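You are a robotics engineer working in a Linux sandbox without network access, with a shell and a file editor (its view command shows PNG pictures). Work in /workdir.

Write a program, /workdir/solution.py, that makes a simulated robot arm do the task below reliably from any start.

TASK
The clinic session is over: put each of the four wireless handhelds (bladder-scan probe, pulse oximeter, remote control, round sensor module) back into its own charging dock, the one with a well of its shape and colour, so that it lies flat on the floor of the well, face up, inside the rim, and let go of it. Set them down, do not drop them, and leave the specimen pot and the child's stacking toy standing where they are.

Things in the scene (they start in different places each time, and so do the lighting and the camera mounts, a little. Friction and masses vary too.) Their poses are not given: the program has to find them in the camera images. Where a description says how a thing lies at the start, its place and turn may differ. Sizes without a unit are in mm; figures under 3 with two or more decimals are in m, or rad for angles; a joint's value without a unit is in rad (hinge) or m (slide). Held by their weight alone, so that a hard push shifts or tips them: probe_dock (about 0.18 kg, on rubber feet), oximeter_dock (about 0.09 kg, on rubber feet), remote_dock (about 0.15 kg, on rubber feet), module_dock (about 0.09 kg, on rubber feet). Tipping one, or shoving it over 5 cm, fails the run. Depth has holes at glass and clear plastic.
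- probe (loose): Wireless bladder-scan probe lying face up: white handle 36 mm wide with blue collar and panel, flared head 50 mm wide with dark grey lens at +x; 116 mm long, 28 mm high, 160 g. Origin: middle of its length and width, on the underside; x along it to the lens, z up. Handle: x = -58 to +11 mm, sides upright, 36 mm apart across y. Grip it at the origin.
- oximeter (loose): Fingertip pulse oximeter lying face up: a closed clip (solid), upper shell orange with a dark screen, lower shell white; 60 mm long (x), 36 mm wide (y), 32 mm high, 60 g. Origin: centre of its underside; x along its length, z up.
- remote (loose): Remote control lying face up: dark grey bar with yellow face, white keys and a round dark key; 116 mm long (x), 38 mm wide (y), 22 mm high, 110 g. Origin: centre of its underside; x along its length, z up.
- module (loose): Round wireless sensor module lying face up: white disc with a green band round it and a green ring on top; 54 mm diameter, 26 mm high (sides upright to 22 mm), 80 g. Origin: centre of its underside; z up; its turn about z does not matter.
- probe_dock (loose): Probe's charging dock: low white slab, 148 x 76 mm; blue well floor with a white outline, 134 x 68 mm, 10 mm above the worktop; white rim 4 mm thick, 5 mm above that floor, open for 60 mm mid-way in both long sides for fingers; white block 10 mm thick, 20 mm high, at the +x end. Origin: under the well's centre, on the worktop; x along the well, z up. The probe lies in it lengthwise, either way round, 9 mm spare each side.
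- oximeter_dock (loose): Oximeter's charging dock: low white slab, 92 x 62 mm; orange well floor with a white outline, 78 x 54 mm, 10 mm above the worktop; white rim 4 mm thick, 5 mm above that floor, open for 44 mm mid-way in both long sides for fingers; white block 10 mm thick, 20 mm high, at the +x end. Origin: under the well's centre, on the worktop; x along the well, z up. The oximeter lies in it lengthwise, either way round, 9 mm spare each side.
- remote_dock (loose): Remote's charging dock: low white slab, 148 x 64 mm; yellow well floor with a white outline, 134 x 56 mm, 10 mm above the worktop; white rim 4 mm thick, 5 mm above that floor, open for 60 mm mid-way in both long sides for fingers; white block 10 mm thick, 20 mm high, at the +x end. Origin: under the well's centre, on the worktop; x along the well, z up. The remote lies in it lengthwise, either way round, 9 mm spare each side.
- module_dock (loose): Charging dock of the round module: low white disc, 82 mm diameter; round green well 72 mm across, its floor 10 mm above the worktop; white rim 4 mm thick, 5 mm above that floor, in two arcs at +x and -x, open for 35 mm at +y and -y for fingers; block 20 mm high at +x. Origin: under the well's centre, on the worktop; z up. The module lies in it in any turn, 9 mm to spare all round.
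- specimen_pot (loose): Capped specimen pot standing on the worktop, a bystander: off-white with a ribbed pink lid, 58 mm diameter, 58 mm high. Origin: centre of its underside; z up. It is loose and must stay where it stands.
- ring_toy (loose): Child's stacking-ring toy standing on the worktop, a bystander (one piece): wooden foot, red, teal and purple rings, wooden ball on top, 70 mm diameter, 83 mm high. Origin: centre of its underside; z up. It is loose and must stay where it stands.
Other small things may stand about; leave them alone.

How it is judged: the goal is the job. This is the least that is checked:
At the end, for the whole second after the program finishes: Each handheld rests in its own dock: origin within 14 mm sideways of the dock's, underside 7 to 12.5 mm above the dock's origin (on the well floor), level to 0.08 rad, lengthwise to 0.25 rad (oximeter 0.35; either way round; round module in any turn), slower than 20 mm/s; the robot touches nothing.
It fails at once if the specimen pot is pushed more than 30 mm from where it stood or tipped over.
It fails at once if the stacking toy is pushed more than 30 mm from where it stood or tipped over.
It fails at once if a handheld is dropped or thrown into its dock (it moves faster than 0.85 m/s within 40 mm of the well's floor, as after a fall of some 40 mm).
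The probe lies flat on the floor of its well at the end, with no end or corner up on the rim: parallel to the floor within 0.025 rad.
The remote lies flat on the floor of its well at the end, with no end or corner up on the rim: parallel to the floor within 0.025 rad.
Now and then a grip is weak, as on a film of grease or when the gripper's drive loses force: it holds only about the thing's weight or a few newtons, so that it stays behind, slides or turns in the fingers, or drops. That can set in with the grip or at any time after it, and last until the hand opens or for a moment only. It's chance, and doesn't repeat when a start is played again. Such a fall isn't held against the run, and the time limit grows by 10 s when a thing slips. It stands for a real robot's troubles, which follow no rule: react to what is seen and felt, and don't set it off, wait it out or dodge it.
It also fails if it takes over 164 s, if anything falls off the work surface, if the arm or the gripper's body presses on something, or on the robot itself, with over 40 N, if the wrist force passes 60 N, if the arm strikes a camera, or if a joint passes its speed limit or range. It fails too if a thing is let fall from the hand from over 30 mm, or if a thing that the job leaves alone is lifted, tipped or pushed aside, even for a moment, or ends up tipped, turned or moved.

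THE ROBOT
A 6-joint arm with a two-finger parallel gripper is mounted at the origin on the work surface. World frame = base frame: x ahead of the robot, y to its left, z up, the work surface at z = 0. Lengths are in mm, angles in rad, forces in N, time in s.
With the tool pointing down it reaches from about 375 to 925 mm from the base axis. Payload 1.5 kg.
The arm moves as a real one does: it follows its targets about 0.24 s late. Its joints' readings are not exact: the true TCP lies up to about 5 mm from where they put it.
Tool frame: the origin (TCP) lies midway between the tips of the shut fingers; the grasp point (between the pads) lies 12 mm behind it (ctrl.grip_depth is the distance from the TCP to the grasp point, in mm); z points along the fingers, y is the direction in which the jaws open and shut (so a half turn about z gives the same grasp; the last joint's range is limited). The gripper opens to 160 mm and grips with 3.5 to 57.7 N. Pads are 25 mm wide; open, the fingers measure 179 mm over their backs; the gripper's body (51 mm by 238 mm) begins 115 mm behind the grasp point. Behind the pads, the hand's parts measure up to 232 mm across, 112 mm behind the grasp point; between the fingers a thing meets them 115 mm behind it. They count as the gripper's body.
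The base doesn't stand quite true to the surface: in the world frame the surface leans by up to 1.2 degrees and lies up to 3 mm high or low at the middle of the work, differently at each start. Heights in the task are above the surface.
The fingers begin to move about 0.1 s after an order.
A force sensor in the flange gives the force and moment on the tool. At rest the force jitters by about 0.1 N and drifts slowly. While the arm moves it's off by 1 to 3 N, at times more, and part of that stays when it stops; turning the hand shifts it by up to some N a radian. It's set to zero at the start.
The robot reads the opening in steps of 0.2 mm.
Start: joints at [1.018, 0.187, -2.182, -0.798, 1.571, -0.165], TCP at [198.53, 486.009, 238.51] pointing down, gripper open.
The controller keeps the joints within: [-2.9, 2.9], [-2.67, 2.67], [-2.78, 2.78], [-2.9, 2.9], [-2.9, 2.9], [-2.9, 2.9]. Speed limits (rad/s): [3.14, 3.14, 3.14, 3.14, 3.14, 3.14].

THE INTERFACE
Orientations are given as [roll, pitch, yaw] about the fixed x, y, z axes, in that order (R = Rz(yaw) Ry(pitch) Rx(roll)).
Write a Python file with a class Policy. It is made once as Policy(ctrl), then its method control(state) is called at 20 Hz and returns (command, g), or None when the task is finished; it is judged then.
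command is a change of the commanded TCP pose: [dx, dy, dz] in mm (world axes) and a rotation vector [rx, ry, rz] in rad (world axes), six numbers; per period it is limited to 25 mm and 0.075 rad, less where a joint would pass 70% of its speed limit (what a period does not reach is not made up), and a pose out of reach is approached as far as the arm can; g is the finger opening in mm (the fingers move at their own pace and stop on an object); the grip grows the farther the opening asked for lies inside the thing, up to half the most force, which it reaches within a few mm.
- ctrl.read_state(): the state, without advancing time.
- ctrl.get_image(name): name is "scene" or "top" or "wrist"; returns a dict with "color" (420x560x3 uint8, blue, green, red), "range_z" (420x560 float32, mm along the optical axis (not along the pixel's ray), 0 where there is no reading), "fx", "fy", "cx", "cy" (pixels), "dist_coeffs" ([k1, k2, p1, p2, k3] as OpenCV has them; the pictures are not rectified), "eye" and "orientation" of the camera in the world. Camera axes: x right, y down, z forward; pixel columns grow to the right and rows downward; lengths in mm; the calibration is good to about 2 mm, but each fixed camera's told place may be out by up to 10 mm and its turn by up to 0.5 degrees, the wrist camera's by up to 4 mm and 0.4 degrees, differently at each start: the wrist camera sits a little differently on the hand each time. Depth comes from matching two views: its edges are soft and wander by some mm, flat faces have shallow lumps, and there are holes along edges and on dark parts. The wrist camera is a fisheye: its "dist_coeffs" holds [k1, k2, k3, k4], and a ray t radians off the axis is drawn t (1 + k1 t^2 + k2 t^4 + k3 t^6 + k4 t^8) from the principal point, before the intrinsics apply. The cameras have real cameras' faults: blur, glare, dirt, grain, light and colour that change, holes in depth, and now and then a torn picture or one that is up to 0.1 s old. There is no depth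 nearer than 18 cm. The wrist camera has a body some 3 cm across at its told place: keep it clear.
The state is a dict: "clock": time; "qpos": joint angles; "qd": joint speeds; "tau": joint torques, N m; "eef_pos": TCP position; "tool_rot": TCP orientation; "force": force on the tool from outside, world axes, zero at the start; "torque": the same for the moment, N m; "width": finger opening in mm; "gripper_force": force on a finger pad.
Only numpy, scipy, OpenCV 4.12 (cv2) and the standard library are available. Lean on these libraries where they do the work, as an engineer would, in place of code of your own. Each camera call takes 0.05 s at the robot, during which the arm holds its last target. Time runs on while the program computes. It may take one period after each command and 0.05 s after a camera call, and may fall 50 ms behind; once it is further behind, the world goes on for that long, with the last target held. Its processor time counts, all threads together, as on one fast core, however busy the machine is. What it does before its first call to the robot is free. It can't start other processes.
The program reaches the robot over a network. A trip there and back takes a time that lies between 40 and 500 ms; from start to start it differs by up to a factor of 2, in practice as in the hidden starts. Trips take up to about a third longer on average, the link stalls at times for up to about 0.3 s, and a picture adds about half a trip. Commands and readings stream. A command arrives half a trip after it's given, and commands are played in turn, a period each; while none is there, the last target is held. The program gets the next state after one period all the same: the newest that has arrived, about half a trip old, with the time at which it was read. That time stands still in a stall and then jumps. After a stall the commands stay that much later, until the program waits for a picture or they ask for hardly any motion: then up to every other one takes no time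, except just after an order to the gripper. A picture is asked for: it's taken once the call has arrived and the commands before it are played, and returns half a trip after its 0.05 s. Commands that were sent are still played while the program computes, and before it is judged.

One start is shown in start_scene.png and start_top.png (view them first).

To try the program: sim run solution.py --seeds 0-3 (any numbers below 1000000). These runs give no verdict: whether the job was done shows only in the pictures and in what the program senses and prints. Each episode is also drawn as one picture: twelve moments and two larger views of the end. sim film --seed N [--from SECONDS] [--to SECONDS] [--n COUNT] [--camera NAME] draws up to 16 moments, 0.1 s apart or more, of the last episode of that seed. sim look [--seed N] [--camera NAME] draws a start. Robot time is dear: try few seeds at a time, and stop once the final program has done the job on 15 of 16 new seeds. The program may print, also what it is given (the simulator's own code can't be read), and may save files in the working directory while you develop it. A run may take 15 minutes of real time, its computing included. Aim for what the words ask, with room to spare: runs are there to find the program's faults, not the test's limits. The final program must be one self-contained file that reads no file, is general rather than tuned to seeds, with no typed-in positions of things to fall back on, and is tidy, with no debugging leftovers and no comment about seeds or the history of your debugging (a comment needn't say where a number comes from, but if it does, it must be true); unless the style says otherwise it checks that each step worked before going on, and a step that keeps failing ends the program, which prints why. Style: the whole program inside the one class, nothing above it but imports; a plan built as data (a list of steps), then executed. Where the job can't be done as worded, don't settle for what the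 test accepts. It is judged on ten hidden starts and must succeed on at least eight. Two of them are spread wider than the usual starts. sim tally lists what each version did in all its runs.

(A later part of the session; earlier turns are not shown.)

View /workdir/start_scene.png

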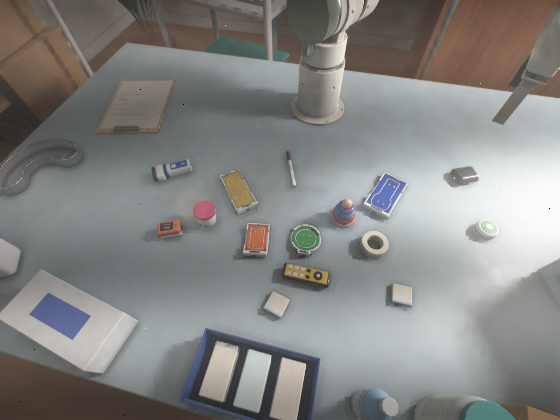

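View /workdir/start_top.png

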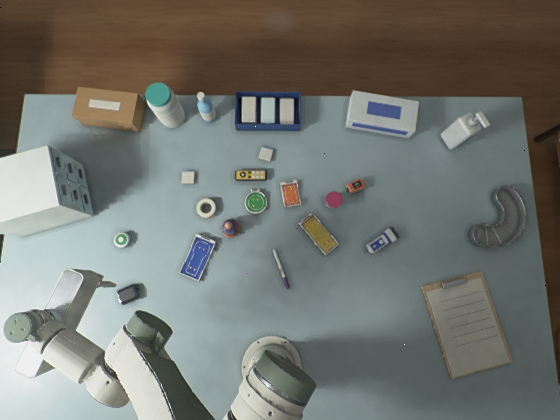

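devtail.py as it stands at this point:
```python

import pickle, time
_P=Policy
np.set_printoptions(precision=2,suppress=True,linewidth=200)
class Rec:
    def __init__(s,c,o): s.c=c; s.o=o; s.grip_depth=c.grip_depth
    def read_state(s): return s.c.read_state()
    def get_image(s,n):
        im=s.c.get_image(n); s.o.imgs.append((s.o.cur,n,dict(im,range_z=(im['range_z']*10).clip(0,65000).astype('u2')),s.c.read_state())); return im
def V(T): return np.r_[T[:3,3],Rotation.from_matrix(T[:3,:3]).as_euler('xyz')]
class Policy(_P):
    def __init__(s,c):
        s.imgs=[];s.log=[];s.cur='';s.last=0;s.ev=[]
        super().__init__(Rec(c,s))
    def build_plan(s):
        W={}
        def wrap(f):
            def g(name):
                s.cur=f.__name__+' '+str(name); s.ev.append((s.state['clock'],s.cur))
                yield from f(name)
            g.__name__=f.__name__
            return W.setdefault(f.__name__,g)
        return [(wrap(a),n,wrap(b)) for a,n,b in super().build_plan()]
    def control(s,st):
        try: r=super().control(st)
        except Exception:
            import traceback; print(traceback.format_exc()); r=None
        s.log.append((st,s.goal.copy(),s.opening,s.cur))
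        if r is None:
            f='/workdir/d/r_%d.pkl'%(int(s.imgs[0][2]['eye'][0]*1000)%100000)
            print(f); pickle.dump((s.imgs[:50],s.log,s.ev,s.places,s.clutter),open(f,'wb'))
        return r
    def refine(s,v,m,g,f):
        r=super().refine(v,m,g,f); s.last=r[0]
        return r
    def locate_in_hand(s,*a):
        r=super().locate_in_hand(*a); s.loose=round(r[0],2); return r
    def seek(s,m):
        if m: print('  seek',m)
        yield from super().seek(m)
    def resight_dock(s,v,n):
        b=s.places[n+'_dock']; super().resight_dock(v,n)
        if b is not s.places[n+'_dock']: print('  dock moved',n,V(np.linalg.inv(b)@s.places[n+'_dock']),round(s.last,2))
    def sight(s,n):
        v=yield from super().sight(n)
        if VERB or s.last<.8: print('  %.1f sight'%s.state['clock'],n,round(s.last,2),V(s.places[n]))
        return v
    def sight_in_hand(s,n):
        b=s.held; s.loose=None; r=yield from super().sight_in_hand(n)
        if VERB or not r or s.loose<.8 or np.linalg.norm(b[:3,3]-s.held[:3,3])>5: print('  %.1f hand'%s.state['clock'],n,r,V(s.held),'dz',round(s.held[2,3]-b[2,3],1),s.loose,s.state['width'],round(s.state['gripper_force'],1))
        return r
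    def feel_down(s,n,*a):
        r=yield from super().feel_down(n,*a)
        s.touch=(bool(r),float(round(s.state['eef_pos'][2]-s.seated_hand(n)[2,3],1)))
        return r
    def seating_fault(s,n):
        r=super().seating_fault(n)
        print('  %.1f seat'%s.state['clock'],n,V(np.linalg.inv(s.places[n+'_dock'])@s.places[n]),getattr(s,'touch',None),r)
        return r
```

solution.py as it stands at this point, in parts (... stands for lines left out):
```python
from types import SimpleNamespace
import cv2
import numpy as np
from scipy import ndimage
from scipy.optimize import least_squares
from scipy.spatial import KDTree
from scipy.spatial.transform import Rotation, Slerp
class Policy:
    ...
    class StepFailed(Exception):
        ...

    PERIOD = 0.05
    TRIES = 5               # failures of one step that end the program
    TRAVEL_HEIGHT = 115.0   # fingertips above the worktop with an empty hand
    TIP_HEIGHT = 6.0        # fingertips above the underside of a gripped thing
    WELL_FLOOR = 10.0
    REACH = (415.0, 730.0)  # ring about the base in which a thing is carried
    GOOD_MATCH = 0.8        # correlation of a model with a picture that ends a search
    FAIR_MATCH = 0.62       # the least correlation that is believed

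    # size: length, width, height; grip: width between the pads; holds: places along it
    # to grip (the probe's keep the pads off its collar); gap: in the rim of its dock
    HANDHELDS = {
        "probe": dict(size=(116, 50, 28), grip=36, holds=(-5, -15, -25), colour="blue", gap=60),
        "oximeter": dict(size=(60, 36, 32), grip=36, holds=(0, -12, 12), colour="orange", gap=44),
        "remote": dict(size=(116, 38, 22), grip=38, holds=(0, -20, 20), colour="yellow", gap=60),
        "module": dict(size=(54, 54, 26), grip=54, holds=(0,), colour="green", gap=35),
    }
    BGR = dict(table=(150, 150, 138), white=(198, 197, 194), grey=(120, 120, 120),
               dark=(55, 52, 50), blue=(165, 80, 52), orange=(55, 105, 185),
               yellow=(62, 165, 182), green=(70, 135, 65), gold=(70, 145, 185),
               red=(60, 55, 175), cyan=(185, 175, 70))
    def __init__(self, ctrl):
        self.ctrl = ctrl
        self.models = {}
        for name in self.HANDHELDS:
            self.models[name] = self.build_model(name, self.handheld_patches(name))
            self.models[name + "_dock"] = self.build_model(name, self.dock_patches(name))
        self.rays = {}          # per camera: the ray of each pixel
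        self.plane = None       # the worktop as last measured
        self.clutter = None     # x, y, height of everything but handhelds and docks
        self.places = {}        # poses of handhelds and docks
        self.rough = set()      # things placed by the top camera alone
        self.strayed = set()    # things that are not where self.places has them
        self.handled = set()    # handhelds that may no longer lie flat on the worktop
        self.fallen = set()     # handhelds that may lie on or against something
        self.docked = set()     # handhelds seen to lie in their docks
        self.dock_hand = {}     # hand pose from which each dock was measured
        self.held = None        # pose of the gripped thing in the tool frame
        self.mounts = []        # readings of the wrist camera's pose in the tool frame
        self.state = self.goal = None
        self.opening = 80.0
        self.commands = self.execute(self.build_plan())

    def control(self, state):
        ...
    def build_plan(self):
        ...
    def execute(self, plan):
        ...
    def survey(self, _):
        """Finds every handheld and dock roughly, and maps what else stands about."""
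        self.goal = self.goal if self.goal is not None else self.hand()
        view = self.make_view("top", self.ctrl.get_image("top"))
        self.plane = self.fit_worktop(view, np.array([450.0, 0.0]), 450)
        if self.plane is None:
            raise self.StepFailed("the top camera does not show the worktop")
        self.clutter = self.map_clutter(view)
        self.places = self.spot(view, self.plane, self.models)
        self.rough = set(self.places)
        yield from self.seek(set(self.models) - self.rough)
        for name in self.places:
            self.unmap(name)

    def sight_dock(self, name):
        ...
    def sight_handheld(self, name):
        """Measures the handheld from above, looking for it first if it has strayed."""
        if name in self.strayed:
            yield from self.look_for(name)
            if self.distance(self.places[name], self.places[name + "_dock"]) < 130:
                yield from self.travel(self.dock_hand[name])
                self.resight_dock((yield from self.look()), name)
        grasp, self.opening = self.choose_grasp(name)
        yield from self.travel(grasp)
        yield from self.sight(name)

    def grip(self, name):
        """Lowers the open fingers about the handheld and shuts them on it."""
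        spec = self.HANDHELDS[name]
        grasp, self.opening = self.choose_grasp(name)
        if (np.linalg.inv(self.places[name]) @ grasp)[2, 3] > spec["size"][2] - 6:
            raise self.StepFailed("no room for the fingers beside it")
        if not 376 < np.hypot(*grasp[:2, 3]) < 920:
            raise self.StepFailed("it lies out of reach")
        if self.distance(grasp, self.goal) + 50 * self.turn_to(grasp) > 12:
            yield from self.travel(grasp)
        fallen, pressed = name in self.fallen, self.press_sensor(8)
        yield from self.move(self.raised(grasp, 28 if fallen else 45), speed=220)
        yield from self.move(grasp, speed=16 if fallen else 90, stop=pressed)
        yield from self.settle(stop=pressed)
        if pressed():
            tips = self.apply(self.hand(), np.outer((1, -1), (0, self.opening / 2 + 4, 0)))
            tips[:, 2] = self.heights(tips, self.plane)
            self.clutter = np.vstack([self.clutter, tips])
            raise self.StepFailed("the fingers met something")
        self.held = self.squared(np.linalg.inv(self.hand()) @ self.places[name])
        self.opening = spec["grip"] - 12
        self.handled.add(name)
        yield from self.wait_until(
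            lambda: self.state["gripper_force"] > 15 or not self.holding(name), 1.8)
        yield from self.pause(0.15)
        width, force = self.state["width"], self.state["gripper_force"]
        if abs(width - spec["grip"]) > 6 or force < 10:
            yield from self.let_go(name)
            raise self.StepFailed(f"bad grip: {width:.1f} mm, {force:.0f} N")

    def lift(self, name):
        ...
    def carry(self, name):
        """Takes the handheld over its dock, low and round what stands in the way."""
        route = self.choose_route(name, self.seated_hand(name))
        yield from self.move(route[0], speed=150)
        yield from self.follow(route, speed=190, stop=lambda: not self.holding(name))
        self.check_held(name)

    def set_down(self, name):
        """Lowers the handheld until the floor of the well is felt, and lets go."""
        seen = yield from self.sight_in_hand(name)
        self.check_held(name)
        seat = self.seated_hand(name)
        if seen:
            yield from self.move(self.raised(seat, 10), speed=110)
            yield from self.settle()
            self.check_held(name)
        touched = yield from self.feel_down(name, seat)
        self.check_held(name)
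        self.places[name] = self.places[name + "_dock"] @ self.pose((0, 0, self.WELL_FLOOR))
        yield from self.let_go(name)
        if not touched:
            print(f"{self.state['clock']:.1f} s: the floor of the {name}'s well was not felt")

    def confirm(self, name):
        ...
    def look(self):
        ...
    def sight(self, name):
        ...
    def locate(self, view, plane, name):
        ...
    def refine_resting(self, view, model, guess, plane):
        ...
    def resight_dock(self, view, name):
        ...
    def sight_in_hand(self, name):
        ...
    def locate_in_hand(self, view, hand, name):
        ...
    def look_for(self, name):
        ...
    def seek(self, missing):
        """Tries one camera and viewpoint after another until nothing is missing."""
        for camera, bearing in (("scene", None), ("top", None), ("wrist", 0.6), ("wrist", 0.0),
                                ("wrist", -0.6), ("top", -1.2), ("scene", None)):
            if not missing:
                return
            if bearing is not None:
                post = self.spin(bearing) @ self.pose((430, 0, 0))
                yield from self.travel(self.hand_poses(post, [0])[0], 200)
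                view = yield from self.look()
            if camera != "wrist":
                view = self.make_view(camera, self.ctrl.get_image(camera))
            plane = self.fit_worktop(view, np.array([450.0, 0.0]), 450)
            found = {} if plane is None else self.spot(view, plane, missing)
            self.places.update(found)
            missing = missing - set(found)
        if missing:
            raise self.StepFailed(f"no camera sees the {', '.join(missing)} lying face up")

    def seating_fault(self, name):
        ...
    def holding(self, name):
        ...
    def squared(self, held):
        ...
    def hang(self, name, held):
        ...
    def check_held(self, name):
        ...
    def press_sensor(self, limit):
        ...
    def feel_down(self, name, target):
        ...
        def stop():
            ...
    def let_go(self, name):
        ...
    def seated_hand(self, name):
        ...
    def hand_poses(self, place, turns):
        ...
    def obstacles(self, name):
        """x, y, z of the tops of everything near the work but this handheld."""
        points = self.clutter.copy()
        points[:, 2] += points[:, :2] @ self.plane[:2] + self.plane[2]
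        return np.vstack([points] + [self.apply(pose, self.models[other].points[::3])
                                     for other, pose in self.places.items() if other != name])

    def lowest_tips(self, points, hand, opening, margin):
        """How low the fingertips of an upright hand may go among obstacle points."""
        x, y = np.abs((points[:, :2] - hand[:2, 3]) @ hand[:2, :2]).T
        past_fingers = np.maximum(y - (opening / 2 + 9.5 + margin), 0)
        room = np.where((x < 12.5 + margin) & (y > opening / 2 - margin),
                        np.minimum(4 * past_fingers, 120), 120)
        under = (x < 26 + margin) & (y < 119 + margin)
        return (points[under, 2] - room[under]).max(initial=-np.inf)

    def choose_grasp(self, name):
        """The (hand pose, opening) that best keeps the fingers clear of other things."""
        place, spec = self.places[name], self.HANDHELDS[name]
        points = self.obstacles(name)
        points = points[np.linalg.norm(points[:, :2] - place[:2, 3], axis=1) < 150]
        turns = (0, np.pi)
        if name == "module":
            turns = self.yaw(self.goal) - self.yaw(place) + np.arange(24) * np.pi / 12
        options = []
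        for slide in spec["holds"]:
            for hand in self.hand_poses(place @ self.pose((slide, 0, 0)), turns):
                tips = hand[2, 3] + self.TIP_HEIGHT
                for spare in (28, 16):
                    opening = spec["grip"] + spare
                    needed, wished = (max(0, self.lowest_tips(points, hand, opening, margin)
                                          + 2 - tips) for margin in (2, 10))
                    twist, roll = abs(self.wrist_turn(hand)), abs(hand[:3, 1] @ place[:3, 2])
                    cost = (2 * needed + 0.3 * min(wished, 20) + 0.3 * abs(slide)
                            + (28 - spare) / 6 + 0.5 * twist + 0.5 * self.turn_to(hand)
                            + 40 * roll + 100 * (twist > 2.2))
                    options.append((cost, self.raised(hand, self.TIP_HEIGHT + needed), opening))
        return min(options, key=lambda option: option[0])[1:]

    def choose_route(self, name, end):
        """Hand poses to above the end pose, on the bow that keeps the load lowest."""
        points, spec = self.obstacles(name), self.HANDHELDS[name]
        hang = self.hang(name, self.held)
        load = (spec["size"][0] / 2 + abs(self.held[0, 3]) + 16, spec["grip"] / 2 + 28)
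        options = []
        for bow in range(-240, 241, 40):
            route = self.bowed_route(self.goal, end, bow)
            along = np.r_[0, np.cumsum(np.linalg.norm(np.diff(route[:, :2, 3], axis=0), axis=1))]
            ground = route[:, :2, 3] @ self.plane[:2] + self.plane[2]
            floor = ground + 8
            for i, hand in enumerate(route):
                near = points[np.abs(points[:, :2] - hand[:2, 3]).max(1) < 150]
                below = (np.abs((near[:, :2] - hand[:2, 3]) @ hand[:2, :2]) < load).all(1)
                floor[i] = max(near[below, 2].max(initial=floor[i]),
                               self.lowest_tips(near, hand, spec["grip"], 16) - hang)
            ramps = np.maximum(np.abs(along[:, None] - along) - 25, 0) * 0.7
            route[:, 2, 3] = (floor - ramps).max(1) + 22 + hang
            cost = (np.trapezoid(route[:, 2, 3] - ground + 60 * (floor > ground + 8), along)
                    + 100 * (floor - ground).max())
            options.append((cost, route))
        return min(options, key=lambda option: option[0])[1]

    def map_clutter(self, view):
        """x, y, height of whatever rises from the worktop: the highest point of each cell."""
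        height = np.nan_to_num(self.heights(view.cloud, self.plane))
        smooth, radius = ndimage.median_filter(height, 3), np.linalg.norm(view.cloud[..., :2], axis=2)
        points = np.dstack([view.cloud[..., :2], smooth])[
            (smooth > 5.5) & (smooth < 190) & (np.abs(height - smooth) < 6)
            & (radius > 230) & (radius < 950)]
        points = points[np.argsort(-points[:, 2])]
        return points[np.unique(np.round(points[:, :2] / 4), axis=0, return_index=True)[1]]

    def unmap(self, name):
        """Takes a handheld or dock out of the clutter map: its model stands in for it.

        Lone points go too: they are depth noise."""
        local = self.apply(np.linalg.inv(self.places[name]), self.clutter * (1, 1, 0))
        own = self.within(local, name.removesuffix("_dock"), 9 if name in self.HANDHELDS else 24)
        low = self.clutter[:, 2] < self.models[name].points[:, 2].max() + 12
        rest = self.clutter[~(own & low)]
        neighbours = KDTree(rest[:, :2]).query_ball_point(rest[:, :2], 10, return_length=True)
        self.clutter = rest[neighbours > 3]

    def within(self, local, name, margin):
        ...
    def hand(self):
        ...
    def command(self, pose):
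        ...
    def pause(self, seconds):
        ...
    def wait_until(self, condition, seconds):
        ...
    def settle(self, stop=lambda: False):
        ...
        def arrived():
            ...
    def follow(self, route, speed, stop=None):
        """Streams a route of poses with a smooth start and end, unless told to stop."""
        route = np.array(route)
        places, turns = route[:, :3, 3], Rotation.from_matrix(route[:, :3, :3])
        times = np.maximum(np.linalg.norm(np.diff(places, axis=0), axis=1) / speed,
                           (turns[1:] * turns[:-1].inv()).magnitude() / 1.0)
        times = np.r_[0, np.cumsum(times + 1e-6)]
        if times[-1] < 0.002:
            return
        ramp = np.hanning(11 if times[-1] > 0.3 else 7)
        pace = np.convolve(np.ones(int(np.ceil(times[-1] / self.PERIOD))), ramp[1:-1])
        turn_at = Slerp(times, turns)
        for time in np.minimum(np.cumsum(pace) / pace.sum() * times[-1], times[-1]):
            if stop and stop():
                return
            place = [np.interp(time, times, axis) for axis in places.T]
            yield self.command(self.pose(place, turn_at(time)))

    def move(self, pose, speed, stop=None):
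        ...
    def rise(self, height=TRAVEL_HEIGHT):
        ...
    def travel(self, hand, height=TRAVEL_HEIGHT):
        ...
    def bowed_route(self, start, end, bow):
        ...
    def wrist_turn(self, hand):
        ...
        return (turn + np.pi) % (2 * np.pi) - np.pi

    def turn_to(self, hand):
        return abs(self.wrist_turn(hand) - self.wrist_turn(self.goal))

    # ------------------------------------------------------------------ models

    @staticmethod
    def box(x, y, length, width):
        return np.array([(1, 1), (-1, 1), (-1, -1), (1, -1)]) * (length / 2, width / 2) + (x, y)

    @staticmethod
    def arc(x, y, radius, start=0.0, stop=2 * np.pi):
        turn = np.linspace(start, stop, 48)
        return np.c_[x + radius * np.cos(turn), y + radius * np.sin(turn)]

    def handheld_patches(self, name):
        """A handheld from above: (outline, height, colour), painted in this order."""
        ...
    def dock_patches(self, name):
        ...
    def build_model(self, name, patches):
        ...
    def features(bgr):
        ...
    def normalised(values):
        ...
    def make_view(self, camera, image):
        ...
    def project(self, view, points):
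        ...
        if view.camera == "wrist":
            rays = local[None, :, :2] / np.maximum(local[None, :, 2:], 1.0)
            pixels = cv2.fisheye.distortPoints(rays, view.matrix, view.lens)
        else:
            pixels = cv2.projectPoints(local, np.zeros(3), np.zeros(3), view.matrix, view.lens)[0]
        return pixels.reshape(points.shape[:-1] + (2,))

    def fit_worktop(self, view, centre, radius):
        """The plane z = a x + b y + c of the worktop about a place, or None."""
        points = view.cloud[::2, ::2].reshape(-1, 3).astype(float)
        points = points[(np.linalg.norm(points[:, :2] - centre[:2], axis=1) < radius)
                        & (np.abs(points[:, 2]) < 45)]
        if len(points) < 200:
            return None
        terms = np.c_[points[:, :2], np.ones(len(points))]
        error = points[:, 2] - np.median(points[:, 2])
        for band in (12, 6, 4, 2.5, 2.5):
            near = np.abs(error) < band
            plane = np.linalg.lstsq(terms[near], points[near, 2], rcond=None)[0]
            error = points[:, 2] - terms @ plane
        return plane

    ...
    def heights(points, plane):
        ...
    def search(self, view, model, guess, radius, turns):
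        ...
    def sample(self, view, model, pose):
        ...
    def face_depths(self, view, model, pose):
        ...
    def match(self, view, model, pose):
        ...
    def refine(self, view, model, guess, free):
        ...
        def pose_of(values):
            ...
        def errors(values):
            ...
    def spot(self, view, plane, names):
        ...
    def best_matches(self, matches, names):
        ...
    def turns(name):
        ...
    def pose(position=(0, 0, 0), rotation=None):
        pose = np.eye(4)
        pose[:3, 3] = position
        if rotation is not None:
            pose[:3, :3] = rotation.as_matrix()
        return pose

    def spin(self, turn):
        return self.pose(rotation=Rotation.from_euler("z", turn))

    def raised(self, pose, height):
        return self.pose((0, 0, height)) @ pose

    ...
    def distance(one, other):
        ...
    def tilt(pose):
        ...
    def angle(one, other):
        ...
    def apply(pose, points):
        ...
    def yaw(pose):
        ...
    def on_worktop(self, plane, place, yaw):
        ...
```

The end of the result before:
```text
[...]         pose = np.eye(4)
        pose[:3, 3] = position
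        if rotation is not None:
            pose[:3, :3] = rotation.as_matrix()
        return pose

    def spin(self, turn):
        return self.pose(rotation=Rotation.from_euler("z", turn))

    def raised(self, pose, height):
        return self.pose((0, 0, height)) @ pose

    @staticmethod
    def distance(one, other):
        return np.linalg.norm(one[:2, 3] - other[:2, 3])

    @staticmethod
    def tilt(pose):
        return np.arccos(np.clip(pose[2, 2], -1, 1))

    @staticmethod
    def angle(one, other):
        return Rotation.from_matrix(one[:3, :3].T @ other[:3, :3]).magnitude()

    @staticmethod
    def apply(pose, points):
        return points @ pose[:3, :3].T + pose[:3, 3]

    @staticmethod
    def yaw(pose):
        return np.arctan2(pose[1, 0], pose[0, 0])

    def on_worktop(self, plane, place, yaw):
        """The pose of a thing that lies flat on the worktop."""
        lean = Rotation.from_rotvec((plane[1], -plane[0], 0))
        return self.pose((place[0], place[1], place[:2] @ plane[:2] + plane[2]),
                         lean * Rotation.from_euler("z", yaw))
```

```bash
cd /workdir; python3 - <<'E'
exec(open('ed.py').read())
rep('''            yield from self.move(self.raised(seat, 10), speed=110)
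''','''            # The quick part ends where empty fingers would barely meet a fallen thing's top.
            gap = max(10.0, self.HANDHELDS[name]["size"][2] - self.held[2, 3] - 5)
            yield from self.move(self.raised(seat, gap), speed=110,
                                 stop=lambda: not self.holding(name))
''')
rep('''            tips = self.apply(self.hand(), np.outer((1, -1), (0, self.opening / 2 + 4, 0)))
            tips[:, 2] = self.heights(tips, self.plane)
            self.clutter = np.vstack([self.clutter, tips])
''','''            self.map_fingertips()
''')
rep('''    def unmap(self''','''    def map_fingertips(self):
        """Enters in the clutter map that something stands where the fingertips are."""
        corners = np.vstack([self.box(0, side * (self.opening / 2 + 4), 6, 6) for side in (1, -1)])
        tips = self.apply(self.hand(), np.c_[corners, np.zeros(len(corners))])
        tips[:, 2] = self.heights(tips, self.plane)
        self.clutter = np.vstack([self.clutter, tips])

    def unmap(self''')
rep('''        smooth, radius = ndimage.median_filter(height, 3), np.linalg.norm(view.cloud[..., :2], axis=2)
''','''        smooth = ndimage.median_filter(height, 3)
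        radius = np.linalg.norm(view.cloud[..., :2], axis=2)
''')
rep(".magnitude() / 1.0)",".magnitude() / self.TURN_RATE)")
rep("    TRIES = 5 ","    TURN_RATE = 1.0         # of the hand, rad/s\n    TRIES = 5 ")
s=s.replace("self.fit_worktop(view, np.array([450.0, 0.0]), 450)","self.fit_worktop(view)")
rep('''    def fit_worktop(self, view, centre, radius):
        """The plane z = a x + b y + c of the worktop about a place, or None."""''','''    def fit_worktop(self, view, centre=(450, 0), radius=450):
        """The plane z = a x + b y + c of the worktop about a place (by default, all that
        lies ahead of the robot), or None."""''')
rep("        self.state = self.goal = None\n","        self.state = None\n        self.goal = None        # the commanded pose of the hand\n")
rep("        self.goal = self.goal if self.goal is not None else self.hand()\n","        if self.goal is None:\n            self.goal = self.hand()\n")
save()
E
awk 'length>100{print FNR}' solution.py; python3 - <<'E'
import sys; sys.path.insert(0,'/workdir')
from solution import *
P=Policy(None);P.state=dict(eef_pos=np.array([500,0,20.]),tool_rot=[np.pi,0,0]);P.plane=np.zeros(3);P.clutter=np.zeros((0,3));P.map_fingertips();print(P.clutter.shape)
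E
time sim run solution.py --seeds 100-107
```

```text
(8, 3)
seed 100: ran (92.27 s, 4.62 s of it while the program computed)
  peaks (forces smoothed over 0.04 s; joint_speed as a share of its limit): {'wrist_N': 11.95, 'joint_speed': 0.35}
  printed:
    All four handhelds lie in their docks.
seed 101: ran (83.53 s, 3.91 s of it while the program computed)
  peaks (forces smoothed over 0.04 s; joint_speed as a share of its limit): {'wrist_N': 12.73, 'joint_speed': 0.57}
  printed:
    All four handhelds lie in their docks.
seed 102: ran (102.95 s, 4.34 s of it while the program computed)
  peaks (forces smoothed over 0.04 s; joint_speed as a share of its limit): {'wrist_N': 22.21, 'joint_speed': 0.38}
  printed:
    37.6 s: lift oximeter: the grip is weak or it slid in the fingers
    All four handhelds lie in their docks.
seed 103: ran (85.53 s, 3.88 s of it while the program computed)
  peaks (forces smoothed over 0.04 s; joint_speed as a share of its limit): {'wrist_N': 16.0, 'joint_speed': 0.32}
  printed:
    All four handhelds lie in their docks.
seed 104: ran (87.8 s, 4.08 s of it while the program computed)
  peaks (forces smoothed over 0.04 s; joint_speed as a share of its limit): {'wrist_N': 10.24, 'joint_speed': 0.41}
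  printed:
    All four handhelds lie in their docks.
seed 105: ran (88.11 s, 4.04 s of it while the program computed)
  peaks (forces smoothed over 0.04 s; joint_speed as a share of its limit): {'wrist_N': 10.48, 'joint_speed': 0.5}
  printed:
    49.8 s: lift remote: it stayed behind or slipped out
    All four handhelds lie in their docks.
seed 106: ran (80.08 s, 3.82 s of it while the program computed)
  peaks (forces smoothed over 0.04 s; joint_speed as a share of its limit): {'wrist_N': 9.38, 'joint_speed': 0.5}
  printed:
    All four handhelds lie in their docks.
seed 107: ran (78.67 s, 4.04 s of it while the program computed)
  peaks (forces smoothed over 0.04 s; joint_speed as a share of its limit): {'wrist_N': 9.86, 'joint_speed': 0.5}
  printed:
    All four handhelds lie in their docks.
seed 100 drawn, picture: /workdir/pics/film_37_100.png
seed 101 drawn, picture: /workdir/pics/film_37_101.png
seed 102 drawn, picture: /workdir/pics/film_37_102.png
seed 103 drawn, picture: /workdir/pics/film_37_103.png
seed 104 drawn, picture: /workdir/pics/film_37_104.png
seed 105 drawn, picture: /workdir/pics/film_37_105.png
seed 106 drawn, picture: /workdir/pics/film_37_106.png
seed 107 drawn, picture: /workdir/pics/film_37_107.png
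8 run

real	5m32.639s
user	0m0.047s
sys	0m0.012s
```

```bash
cd /workdir; sim run solution.py --seeds 108-115; sim tally
```

```text
seed 108: ran (76.52 s, 4.0 s of it while the program computed)
  peaks (forces smoothed over 0.04 s; joint_speed as a share of its limit): {'wrist_N': 11.09, 'joint_speed': 0.36}
  printed:
    All four handhelds lie in their docks.
seed 109: ran (74.21 s, 4.12 s of it while the program computed)
  peaks (forces smoothed over 0.04 s; joint_speed as a share of its limit): {'wrist_N': 11.05, 'joint_speed': 0.4}
  printed:
    All four handhelds lie in their docks.
seed 110: ran (80.0 s, 4.39 s of it while the program computed)
  peaks (forces smoothed over 0.04 s; joint_speed as a share of its limit): {'wrist_N': 12.38, 'joint_speed': 0.38}
  printed:
    All four handhelds lie in their docks.
seed 111: ran (88.26 s, 4.02 s of it while the program computed)
  peaks (forces smoothed over 0.04 s; joint_speed as a share of its limit): {'wrist_N': 14.94, 'joint_speed': 0.53}
  printed:
    All four handhelds lie in their docks.
seed 112: ran (84.84 s, 4.18 s of it while the program computed)
  peaks (forces smoothed over 0.04 s; joint_speed as a share of its limit): {'wrist_N': 12.75, 'joint_speed': 0.37}
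  printed:
    All four handhelds lie in their docks.
seed 113: ran (96.27 s, 4.54 s of it while the program computed)
  peaks (forces smoothed over 0.04 s; joint_speed as a share of its limit): {'wrist_N': 12.99, 'joint_speed': 0.41}
  printed:
    10.5 s: lift probe: it stayed behind or slipped out
    All four handhelds lie in their docks.
seed 114: stopped at 43.79 s: the arm or the gripper's body pressed on something with over 40 N (gripper body/arm wrist3 on organiser_c0) (43.79 s, 3.49 s of it while the program computed)
  peaks (forces smoothed over 0.04 s; joint_speed as a share of its limit): {'wrist_N': 42.4, 'joint_speed': 0.26}
seed 115: ran (86.8 s, 3.82 s of it while the program computed)
  peaks (forces smoothed over 0.04 s; joint_speed as a share of its limit): {'wrist_N': 13.19, 'joint_speed': 0.39}
  printed:
    All four handhelds lie in their docks.
seed 108 drawn, picture: /workdir/pics/film_45_108.png
seed 109 drawn, picture: /workdir/pics/film_45_109.png
seed 110 drawn, picture: /workdir/pics/film_45_110.png
seed 111 drawn, picture: /workdir/pics/film_45_111.png
seed 112 drawn, picture: /workdir/pics/film_45_112.png
seed 113 drawn, picture: /workdir/pics/film_45_113.png
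seed 114 drawn, picture: /workdir/pics/film_45_114.png
seed 115 drawn, picture: /workdir/pics/film_45_115.png
8 run
version 1, probe0.py: 1 runs, on seeds 0; peak wrist force 0 N, highest fall 0 mm, largest shift of a thing to be left alone 0 mm
version 2, collect.py: 3 runs, on seeds 0-2; peak wrist force 2 N, highest fall 0 mm, largest shift of a thing to be left alone 0 mm
version 3, dev.py: 1 runs, on seeds 0; peak wrist force 16 N, highest fall 0 mm, largest shift of a thing to be left alone 0 mm
version 4, dev.py: 4 runs, on seeds 1-4; peak wrist force 11 N, highest fall 0 mm, largest shift of a thing to be left alone 0 mm
version 5, dev.py: 4 runs, on seeds 1-4; peak wrist force 13 N, highest fall 0 mm, largest shift of a thing to be left alone 0 mm
version 6, dev.py: 4 runs, on seeds 5-8; peak wrist force 16 N, highest fall 22 mm, largest shift of a thing to be left alone 2 mm
version 7, dev.py: 4 runs, on seeds 6-9; peak wrist force 15 N, highest fall 40 mm, largest shift of a thing to be left alone 3 mm
version 8, dev.py: 8 runs, on seeds 10-17; peak wrist force 15 N, highest fall 0 mm, largest shift of a thing to be left alone 0 mm
version 9, solution.py as it stands: 16 runs, on seeds 100-115; peak wrist force 42 N, highest fall 0 mm, largest shift of a thing to be left alone 0 mm
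```

View /workdir/pics/film_45_114.png

```bash
cd /workdir; sim film --seed 114 --from 40 --to 43.8 --n 6 --camera top
```

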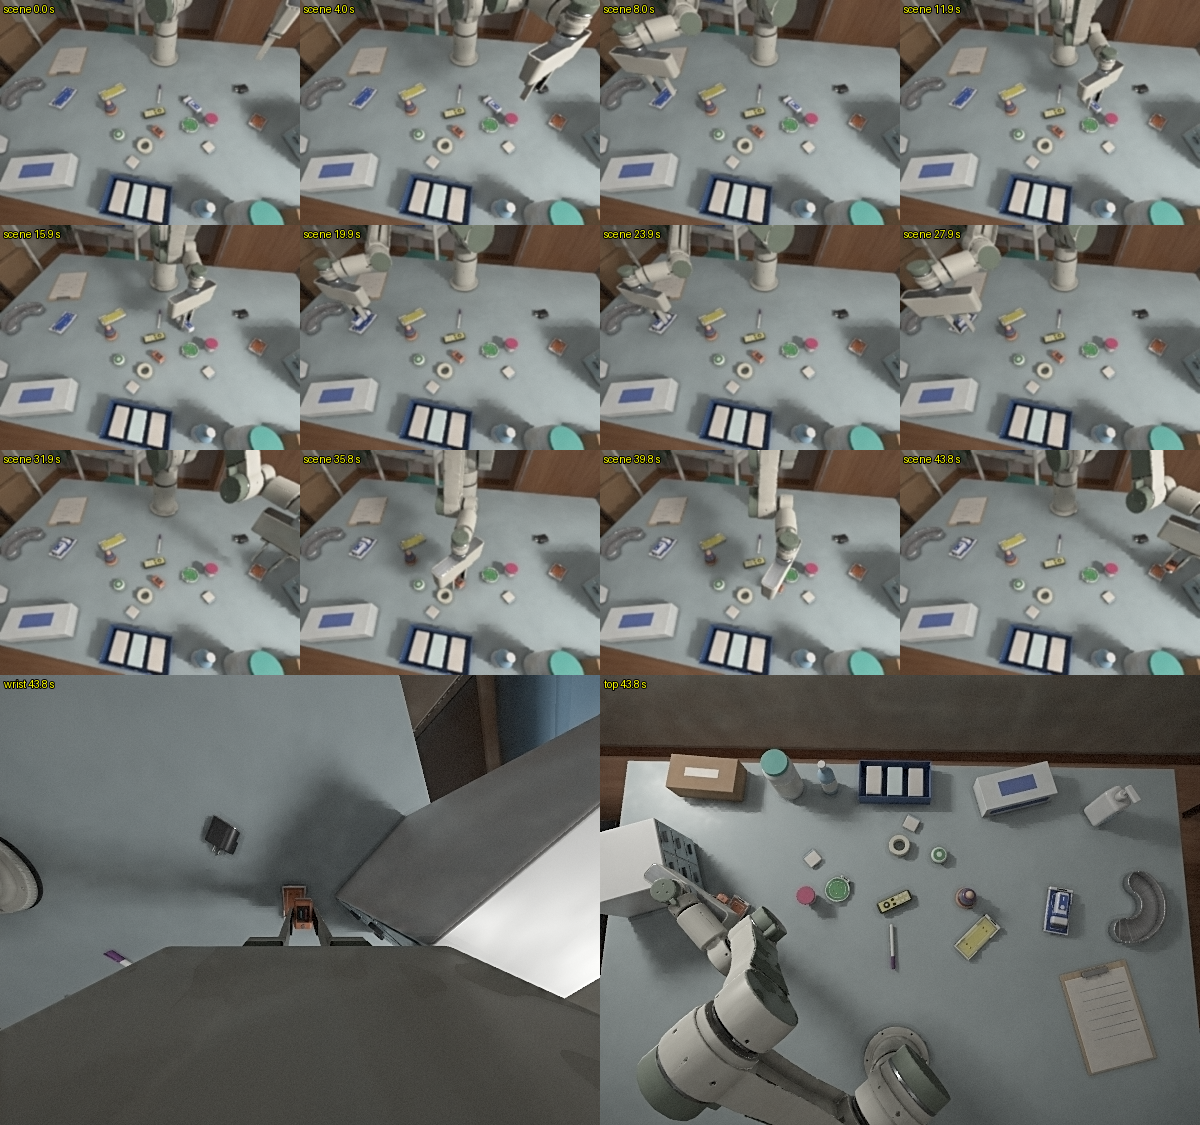

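```text
picture: /workdir/pics/part_2_114.png
```

```bash
cd /workdir; cp solution.py v9.py; rm -f d/r_* d/c_*; mkdir -p d/s; cat > snap.py <<'E'
import pickle,time
class Policy:
    def __init__(s,c): s.c=c
    def control(s,st):
        o={n:s.c.get_image(n) for n in('top','scene')}
        k=int(o['top']['eye'][0]*1000)%100000; print(k)
        pickle.dump(o,open('/workdir/d/s/%d.pkl'%k,'wb'))
E
(sim run snap.py --seeds 114; sim run snap.py --seeds 200-215;sim run snap.py --seeds 216-231; sim run snap.py --seeds 232-247) > snap.log; python3 - <<'E'
import re,os
t=open('/workdir/snap.log').read()
L=re.findall(r'seed (\d+): ran.*?printed:\s+(\d+)',t,re.S)
for s,k in L: os.rename(f'/workdir/d/s/{k}.pkl',f'/workdir/d/s/seed{s}.pkl')
print(len(L))
E
cat > t9.py <<'E'
import pickle,glob,numpy as np,cv2
from solution import *
np.set_printoptions(precision=2,suppress=True,linewidth=200)
for f in sorted(glob.glob('d/s/seed*.pkl')):
    o=pickle.load(open(f,'rb'));P=Policy(None)
    v=P.make_view('top',o['top']);pl=P.fit_worktop(v);F=P.spot(v,pl,P.models)
    sc={k:P.match(v,P.models[k],T) for k,T in F.items()}
    h=P.heights(v.cloud,pl);c=v.cloud[(h>115)&(h<400)&(np.linalg.norm(v.cloud[...,:2],axis=2)>620)&(v.cloud[...,0]>330)]
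    R=[]
    for k,T in F.items():
        L=P.apply(np.linalg.inv(T),c);d=np.linalg.norm(np.maximum(abs(L[:,:2])-(26,119),0),axis=1)
        R.append((round(float(d.min())),k,round(float(np.linalg.norm(L[:,:2],axis=1).min())),T[:2,3].round()))
    r=[np.hypot(*T[:2,3]) for T in F.values()]
    print(f[8:11],len(F),[k for k in P.models if k not in F],'min %.2f'%min(sc.values()),'r %d-%d'%(min(r),max(r)),min(R,key=lambda x:x[0]))
    if '114' in f:
        im=np.zeros((1000,1600,3),'u1')
        for n,col in(('top',None),):
            ok=(h>6)&(h<400);Q=v.cloud[ok];H=h[ok];i=np.argsort(H)
            C=cv2.applyColorMap(np.clip(H*.7+20,0,255).astype('u1'),cv2.COLORMAP_TURBO)[:,0]
            for j in i: cv2.circle(im,(int(950-Q[j,1]),int(1000-Q[j,0])),2,C[j].tolist(),-1)
        for k,T in F.items(): cv2.polylines(im,[np.int32([(950-p[1],1000-p[0]) for p in P.apply(T,np.c_[P.box(0,0,51,238),np.zeros(4)])])],True,(255,255,255))
        cv2.imwrite('d/m.png',im);print(np.percentile(c[c[:,1]>550][:,2],[10,50,90,99]))
E
python3 t9.py
```

View /workdir/d/m.png

```text
49
114 8 [] min 0.73 r 436-701 (0, 'oximeter_dock', 114, array([443., 524.]))
[127.89 193.14 197.3  199.91]
200 8 [] min 0.74 r 460-701 (154, 'oximeter', 247, array([526., 383.]))
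201 8 [] min 0.70 r 482-717 (36, 'oximeter_dock', 155, array([514., 484.]))
202 7 ['module_dock'] min 0.68 r 454-715 (186, 'remote_dock', 248, array([669.,  85.]))
203 8 [] min 0.71 r 415-718 (150, 'probe_dock', 230, array([604., 390.]))
204 8 [] min 0.71 r 454-673 (140, 'module', 262, array([563., 370.]))
205 8 [] min 0.71 r 445-705 (143, 'oximeter', 214, array([636., 306.]))
206 8 [] min 0.72 r 431-705 (214, 'oximeter', 241, array([494., 395.]))
207 8 [] min 0.71 r 420-690 (63, 'module_dock', 183, array([520., 454.]))
208 8 [] min 0.72 r 427-720 (61, 'module_dock', 182, array([556., 458.]))
209 8 [] min 0.69 r 451-687 (151, 'remote', 259, array([547., 366.]))
210 8 [] min 0.73 r 436-689 (77, 'remote_dock', 160, array([510., 455.]))
211 8 [] min 0.72 r 428-671 (179, 'remote', 277, array([588., 154.]))
212 8 [] min 0.73 r 436-711 (42, 'module', 162, array([533., 471.]))
213 8 [] min 0.70 r 423-703 (33, 'module', 153, array([506., 488.]))
214 8 [] min 0.71 r 415-715 (57, 'module', 179, array([469., 455.]))
215 8 [] min 0.72 r 447-690 (57, 'probe_dock', 179, array([510., 459.]))
216 8 [] min 0.71 r 414-681 (29, 'module_dock', 150, array([430., 503.]))
217 8 [] min 0.71 r 427-680 (49, 'remote_dock', 170, array([485., 478.]))
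218 8 [] min 0.74 r 441-719 (130, 'module', 251, array([547., 379.]))
219 8 [] min 0.70 r 482-702 (176, 'probe_dock', 240, array([592., 352.]))
220 8 [] min 0.73 r 444-671 (88, 'probe_dock', 152, array([451., 498.]))
221 8 [] min 0.71 r 462-709 (64, 'remote', 153, array([445., 500.]))
222 8 [] min 0.77 r 436-710 (136, 'oximeter_dock', 255, array([528., 378.]))
223 8 [] min 0.72 r 422-703 (162, 'oximeter_dock', 284, array([650.,  71.]))
224 8 [] min 0.70 r 427-699 (131, 'remote_dock', 210, array([650., 218.]))
225 8 [] min 0.74 r 480-706 (86, 'oximeter_dock', 198, array([554., 439.]))
226 8 [] min 0.72 r 435-720 (111, 'oximeter', 222, array([561., 409.]))
227 8 [] min 0.72 r 413-703 (197, 'probe_dock', 289, array([544., 318.]))
228 8 [] min 0.78 r 417-693 (79, 'oximeter_dock', 175, array([429., 475.]))
229 8 [] min 0.70 r 523-707 (101, 'remote', 216, array([619., 343.]))
230 8 [] min 0.70 r 475-689 (141, 'remote_dock', 240, array([537., 398.]))
231 8 [] min 0.68 r 446-729 (89, 'remote', 142, array([441., 512.]))
232 8 [] min 0.67 r 518-697 (106, 'module_dock', 228, array([541., 408.]))
233 8 [] min 0.73 r 448-688 (107, 'module', 229, array([455., 420.]))
234 8 [] min 0.72 r 440-716 (155, 'remote_dock', 240, array([601., 389.]))
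235 8 [] min 0.75 r 486-652 (148, 'probe_dock', 268, array([429., 383.]))
236 8 [] min 0.75 r 444-708 (32, 'remote_dock', 154, array([525., 476.]))
237 8 [] min 0.69 r 415-706 (155, 'remote', 224, array([614., 349.]))
238 8 [] min 0.76 r 412-678 (116, 'probe_dock', 221, array([671.,  98.]))
239 8 [] min 0.65 r 520-711 (144, 'remote_dock', 228, array([618., 354.]))
240 8 [] min 0.70 r 449-703 (158, 'remote', 277, array([410., 370.]))
241 8 [] min 0.70 r 457-704 (106, 'module_dock', 226, array([534., 413.]))
242 8 [] min 0.75 r 426-692 (135, 'module_dock', 214, array([670., 175.]))
243 8 [] min 0.68 r 476-668 (123, 'module_dock', 245, array([459., 395.]))
244 8 [] min 0.76 r 508-704 (76, 'probe_dock', 196, array([513., 431.]))
245 8 [] min 0.79 r 450-649 (79, 'remote_dock', 195, array([468., 442.]))
246 8 [] min 0.68 r 474-724 (19, 'module', 138, array([528., 497.]))
247 7 ['oximeter'] min 0.72 r 451-697 (184, 'module', 229, array([650., 143.]))
```

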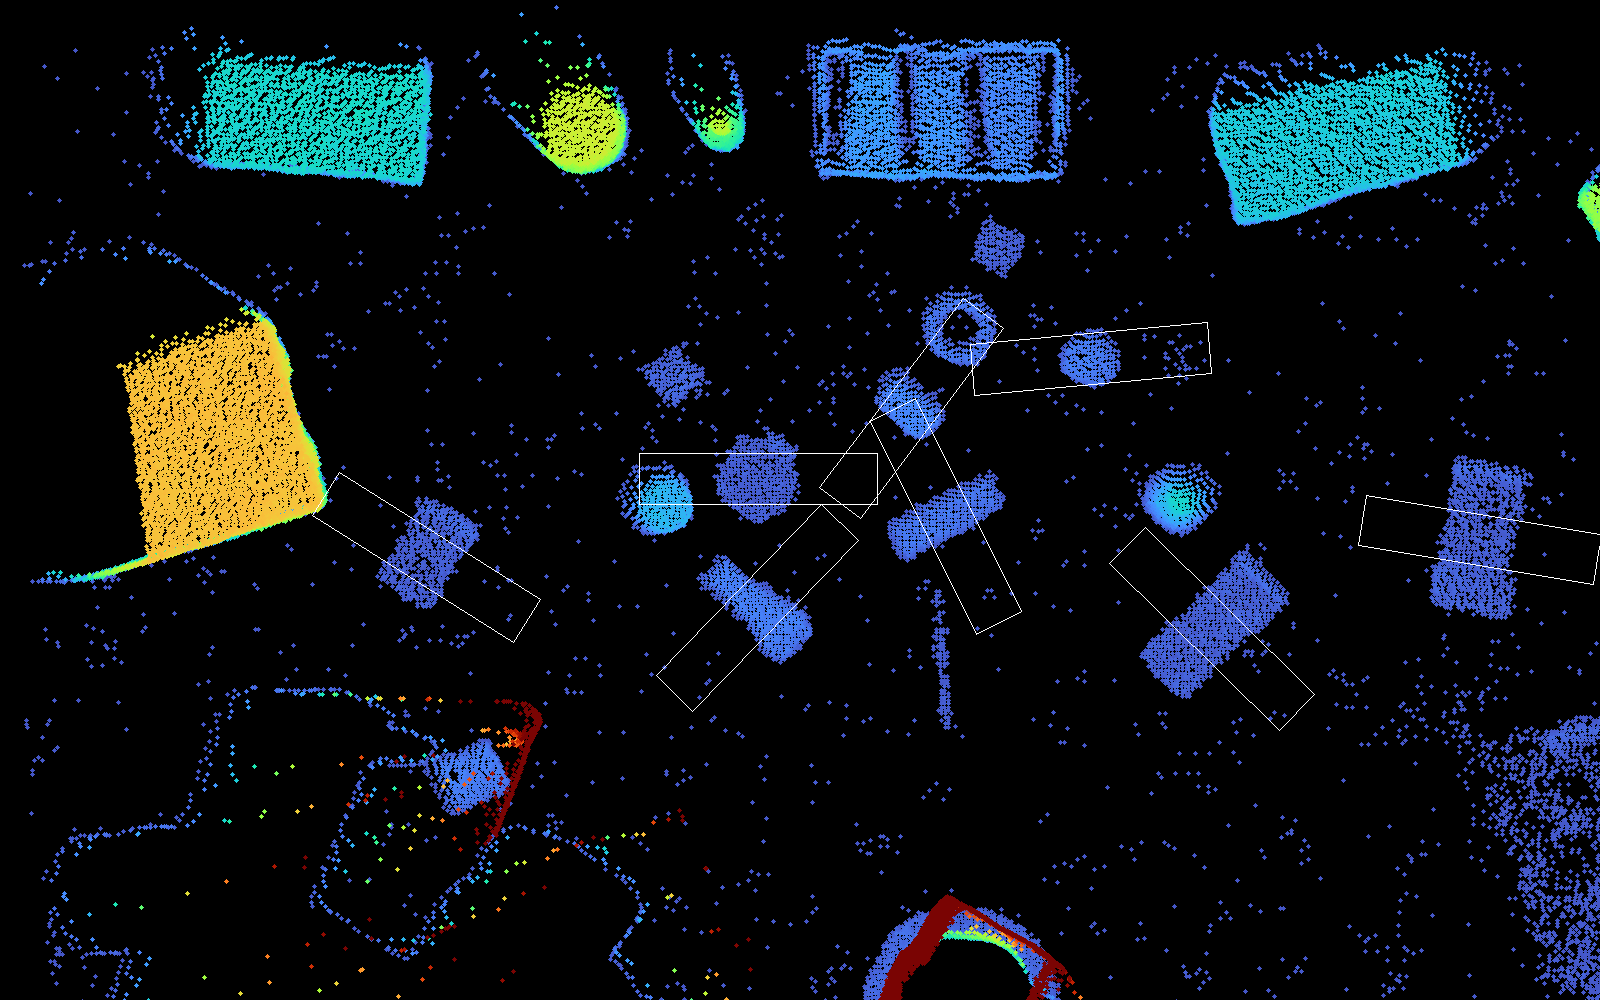

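```bash
cd /workdir; python3 - <<'E'
exec(open('ed.py').read())
rep('''    GOOD_MATCH = 0.8 ''','''    TALL = 100.0            # things higher than this can meet the hand's body
    GOOD_MATCH = 0.8 ''')
rep('''        grasp, self.opening = self.choose_grasp(name)
        yield from self.travel(grasp)
        yield from self.sight(name)
''','''        grasp = self.choose_grasp(name)
        self.opening = grasp.opening
        yield from self.travel(self.hand_poses(grasp.hand, [0])[0])
        yield from self.sight(name)
''')
rep('''        grasp, self.opening = self.choose_grasp(name)
        if (np.linalg.inv(self.places[name]) @ grasp)[2, 3] > spec["size"][2] - 6:
            raise self.StepFailed("no room for the fingers beside it")
        if not 376 < np.hypot(*grasp[:2, 3]) < 920:
            raise self.StepFailed("it lies out of reach")
        if self.distance(grasp, self.goal) + 50 * self.turn_to(grasp) > 12:
''','''        choice = self.choose_grasp(name)
        grasp, self.opening = choice.hand, choice.opening
        if choice.tips > spec["size"][2] - 6:
            raise self.StepFailed("no room for the fingers beside it")
        if choice.room < 2:
            raise self.StepFailed("no room for the hand beside something tall")
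        if not self.in_reach(grasp):
            raise self.StepFailed("it lies out of reach")
        if self.distance(grasp, self.goal) + 100 * self.angle(grasp, self.goal) > 12:
''')
rep("self.choose_route(name, self.seated_hand(name))","self.choose_route(name, self.seated_hand(name, self.held))")
rep("seat = self.seated_hand(name)\n","seat = self.seated_hand(name, self.held)\n")
fn('seated_hand','''
    def seated_hand(self, name, held):
        """The hand pose that lays a held thing on the middle of its well's floor.

        The hand leans as much as the thing sits askew in it, as far as is safe."""
        seat = self.places[name + "_dock"] @ self.pose((0, 0, self.WELL_FLOOR))
        left = max(0.0, np.pi - self.tilt(held) - 0.55)
        axis = np.cross(-held[2, :3], (0, 0, 1))
        lie = self.pose((0, 0, self.HANDHELDS[name]["size"][0] / 2 * np.sin(left)),
                        Rotation.from_rotvec(axis * left / (np.linalg.norm(axis) + 1e-9)))
        hands = [seat @ self.spin(turn) @ lie @ np.linalg.inv(held) for turn in (0, np.pi)]
        return min(hands, key=lambda hand: self.angle(hand, self.dock_hand[name]))
''')
fn('lowest_tips','''
    def lowest_tips(self, points, hand, opening, margin):
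        """How low the fingertips may go among obstacle points; cautious if the hand leans."""
        lean, axes = abs(hand[2, 0]), self.spin(self.yaw(hand))[:2, :2]
        x, y = np.abs((points[:, :2] - hand[:2, 3]) @ axes).T
        body = 120 - 50 * lean
        past_fingers = np.maximum(y - (opening / 2 + 9.5 + margin), 0)
        rise = np.clip(points[:, 2] - hand[2, 3], 0, body)
        by_fingers = (x < 12.5 + margin + 1.2 * lean * rise) & (y > opening / 2 - margin)
        room = np.where(by_fingers, np.minimum(4 * past_fingers, body), body)
        under = (x < 26 + margin + 220 * lean) & (y < 119 + margin)
        return (points[under, 2] - room[under]).max(initial=-np.inf)

    def body_room(self, points, hand):
        """Distance from the hand's body and camera to the columns under obstacle points."""
        points = points[np.linalg.norm(points[:, :2] - hand[:2, 3], axis=1) < 280]
        columns = np.vstack([points - (0, 0, drop) for drop in range(0, 121, 15)])
        local = self.apply(np.linalg.inv(hand), columns)
        parts = (((0, 0, -224), (26, 119, 100)), ((75, -5, -200), (20, 20, 20)))
        return min(np.linalg.norm(np.maximum(np.abs(local - middle) - half, 0), axis=1)
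                   .min(initial=np.inf) for middle, half in parts)

    def in_reach(self, hand):
        """Whether the arm's wrist, well behind the fingers, is within its working ring."""
        return 376 < np.hypot(*self.apply(hand, np.array([0, 0, -360]))[:2]) < 900
''')
fn('choose_grasp','''
    def choose_grasp(self, name):
        """The grasp that best keeps clear of other things, here and at the dock: upright,
        or leaning about the line of the jaws if something tall is in the way."""
        points = self.obstacles(name)
        tall = self.heights(points, self.plane) > self.TALL
        near = np.linalg.norm(points[:, :2] - self.places[name][:2, 3], axis=1) < 180
        options = []
        for leans in ((0,), (-0.48, -0.32, -0.16, 0.16, 0.32, 0.48)):
            for lean in leans:
                options += self.grasps(name, lean, points[near & ~tall], points[tall])
            best = min(options, key=lambda option: option.cost)
            if best.room > 14:
                break
        return best

    def grasps(self, name, lean, low, tall):
        """Rates the ways to grip a handheld with one lean, among low and tall obstacles."""
        place, spec = self.places[name], self.HANDHELDS[name]
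        pads = self.pose((0, 0, -self.ctrl.grip_depth))
        swing = pads @ self.pose(rotation=Rotation.from_euler("y", lean)) @ np.linalg.inv(pads)
        turns = (0, np.pi)
        if name == "module":
            turns = self.yaw(self.goal) - self.yaw(place) + np.arange(24) * np.pi / 12
        for slide in spec["holds"]:
            for upright in self.hand_poses(place @ self.pose((slide, 0, 0)), turns):
                hand = self.raised(upright @ swing, self.TIP_HEIGHT + 10 * abs(lean))
                seat = self.seated_hand(name, self.squared(np.linalg.inv(hand) @ place))
                room = min(self.body_room(tall, hand), self.body_room(tall, seat))
                twist, roll = abs(self.wrist_turn(hand)), abs(hand[:3, 1] @ place[:3, 2])
                awkward = twist > 2.2 or not (self.in_reach(hand) and self.in_reach(seat))
                cost = (0.3 * abs(slide) + 0.5 * twist + 0.5 * self.turn_to(hand) + 40 * roll
                        + 15 * abs(lean) + 2 * max(0, 20 - room) + 100 * awkward)
                for spare in (28, 16):
                    opening = spec["grip"] + spare
                    needed, wished = (max(0, self.lowest_tips(low, hand, opening, margin) + 2
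                                          - upright[2, 3] - self.TIP_HEIGHT) for margin in (2, 10))
                    yield SimpleNamespace(
                        hand=self.raised(hand, needed), opening=opening, room=room,
                        tips=self.TIP_HEIGHT + needed,
                        cost=cost + 2 * needed + 0.3 * min(wished, 20) + (28 - spare) / 6)
''')
rep('''near = points[np.abs(points[:, :2] - hand[:2, 3]).max(1) < 150]
                below = (np.abs((near[:, :2] - hand[:2, 3]) @ hand[:2, :2]) < load).all(1)
''','''near = points[np.abs(points[:, :2] - hand[:2, 3]).max(1) < 210]
                axes = self.spin(self.yaw(hand))[:2, :2]
                below = (np.abs((near[:, :2] - hand[:2, 3]) @ axes) < load).all(1)
''')
rep('''                    + 100 * (floor - ground).max())
            options.append((cost, route))
        return min(options, key=lambda option: option[0])[1]''','''                    + 100 * (floor - ground).max())
            options.append((sum(not self.in_reach(hand) for hand in route), cost, route))
        return min(options, key=lambda option: option[:2])[2]''')
rep("(smooth < 190)","(smooth < 210)")
rep('''        return self.pose(rotation=Rotation.from_euler("z", turn))
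''','''        pose = np.eye(4)
        pose[:2, :2] = (np.cos(turn), -np.sin(turn)), (np.sin(turn), np.cos(turn))
        return pose
''')
rep("    def spin(self, turn):","    @staticmethod\n    def spin(turn):")
save()
t=open('devtail.py').read().replace("s.seated_hand(n)","s.seated_hand(n,s.held)")
t+='''    def choose_grasp(s,n):
        g=super().choose_grasp(n)
        if g.room<30 or abs(g.hand[2,0])>.08 or g.tips>8: print('  grasp',n,'room %.0f lean %.2f tips %.1f'%(g.room,g.hand[2,0],g.tips))
        return g
'''
open('devtail.py','w').write(t)
E
awk 'length>100{print FNR}' solution.py
cat > t10.py <<'E'
import pickle,glob,numpy as np,cv2,time,types
from solution import *
for f in sorted(glob.glob('d/s/seed*.pkl')):
    o=pickle.load(open(f,'rb'));P=Policy(types.SimpleNamespace(grip_depth=11.5,get_image=lambda n:o[n]))
    P.state=dict(eef_pos=np.array([198,486,238.]),tool_rot=[np.pi,0,1.18])
    assert not list(P.survey(None)),f
    out=[];t=time.time()
    for n in P.HANDHELDS:
        P.goal=P.dock_hand[n]=min(P.hand_poses(P.places[n+'_dock'],(0,np.pi)),key=lambda p:abs(P.wrist_turn(p)))
        g=P.choose_grasp(n);P.held=P.squared(np.linalg.inv(g.hand)@P.places[n]);P.goal=P.raised(g.hand,30)
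        r=P.choose_route(n,P.seated_hand(n,P.held));pts=P.obstacles(n);tall=pts[P.heights(pts,P.plane)>100]
        rr=min(P.body_room(tall,h) for h in r)
        if g.room<30 or abs(g.hand[2,0])>.08 or g.tips>8 or rr<25 or not all(map(P.in_reach,r)): out.append('%s room %.0f lean %.2f tips %.0f open %d route %.0f'%(n,g.room,g.hand[2,0],g.tips,g.opening,rr))
    if out or len(P.rough)<8: print(f[8:11],len(P.rough),out,round(time.time()-t,1))
E
python3 t10.py
```

```text
114 8 ['oximeter room 23 lean -0.47 tips 6 open 64 route 54'] 2.1
Traceback (most recent call last):
  File "/workdir/t10.py", line 6, in <module>
    assert not list(P.survey(None)),f
               ~~~~^^^^^^^^^^^^^^^^
  File "/workdir/solution.py", line 122, in survey
    yield from self.seek(set(self.models) - self.rough)
  File "/workdir/solution.py", line 380, in seek
    view = yield from self.look()
           ^^^^^^^^^^^^^^^^^^^^^^
  File "/workdir/solution.py", line 239, in look
    image = self.ctrl.get_image("wrist")
  File "/workdir/t10.py", line 4, in <lambda>
    o=pickle.load(open(f,'rb'));P=Policy(types.SimpleNamespace(grip_depth=11.5,get_image=lambda n:o[n]))
                                                                                                  ~^^^
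KeyError: 'wrist'
```

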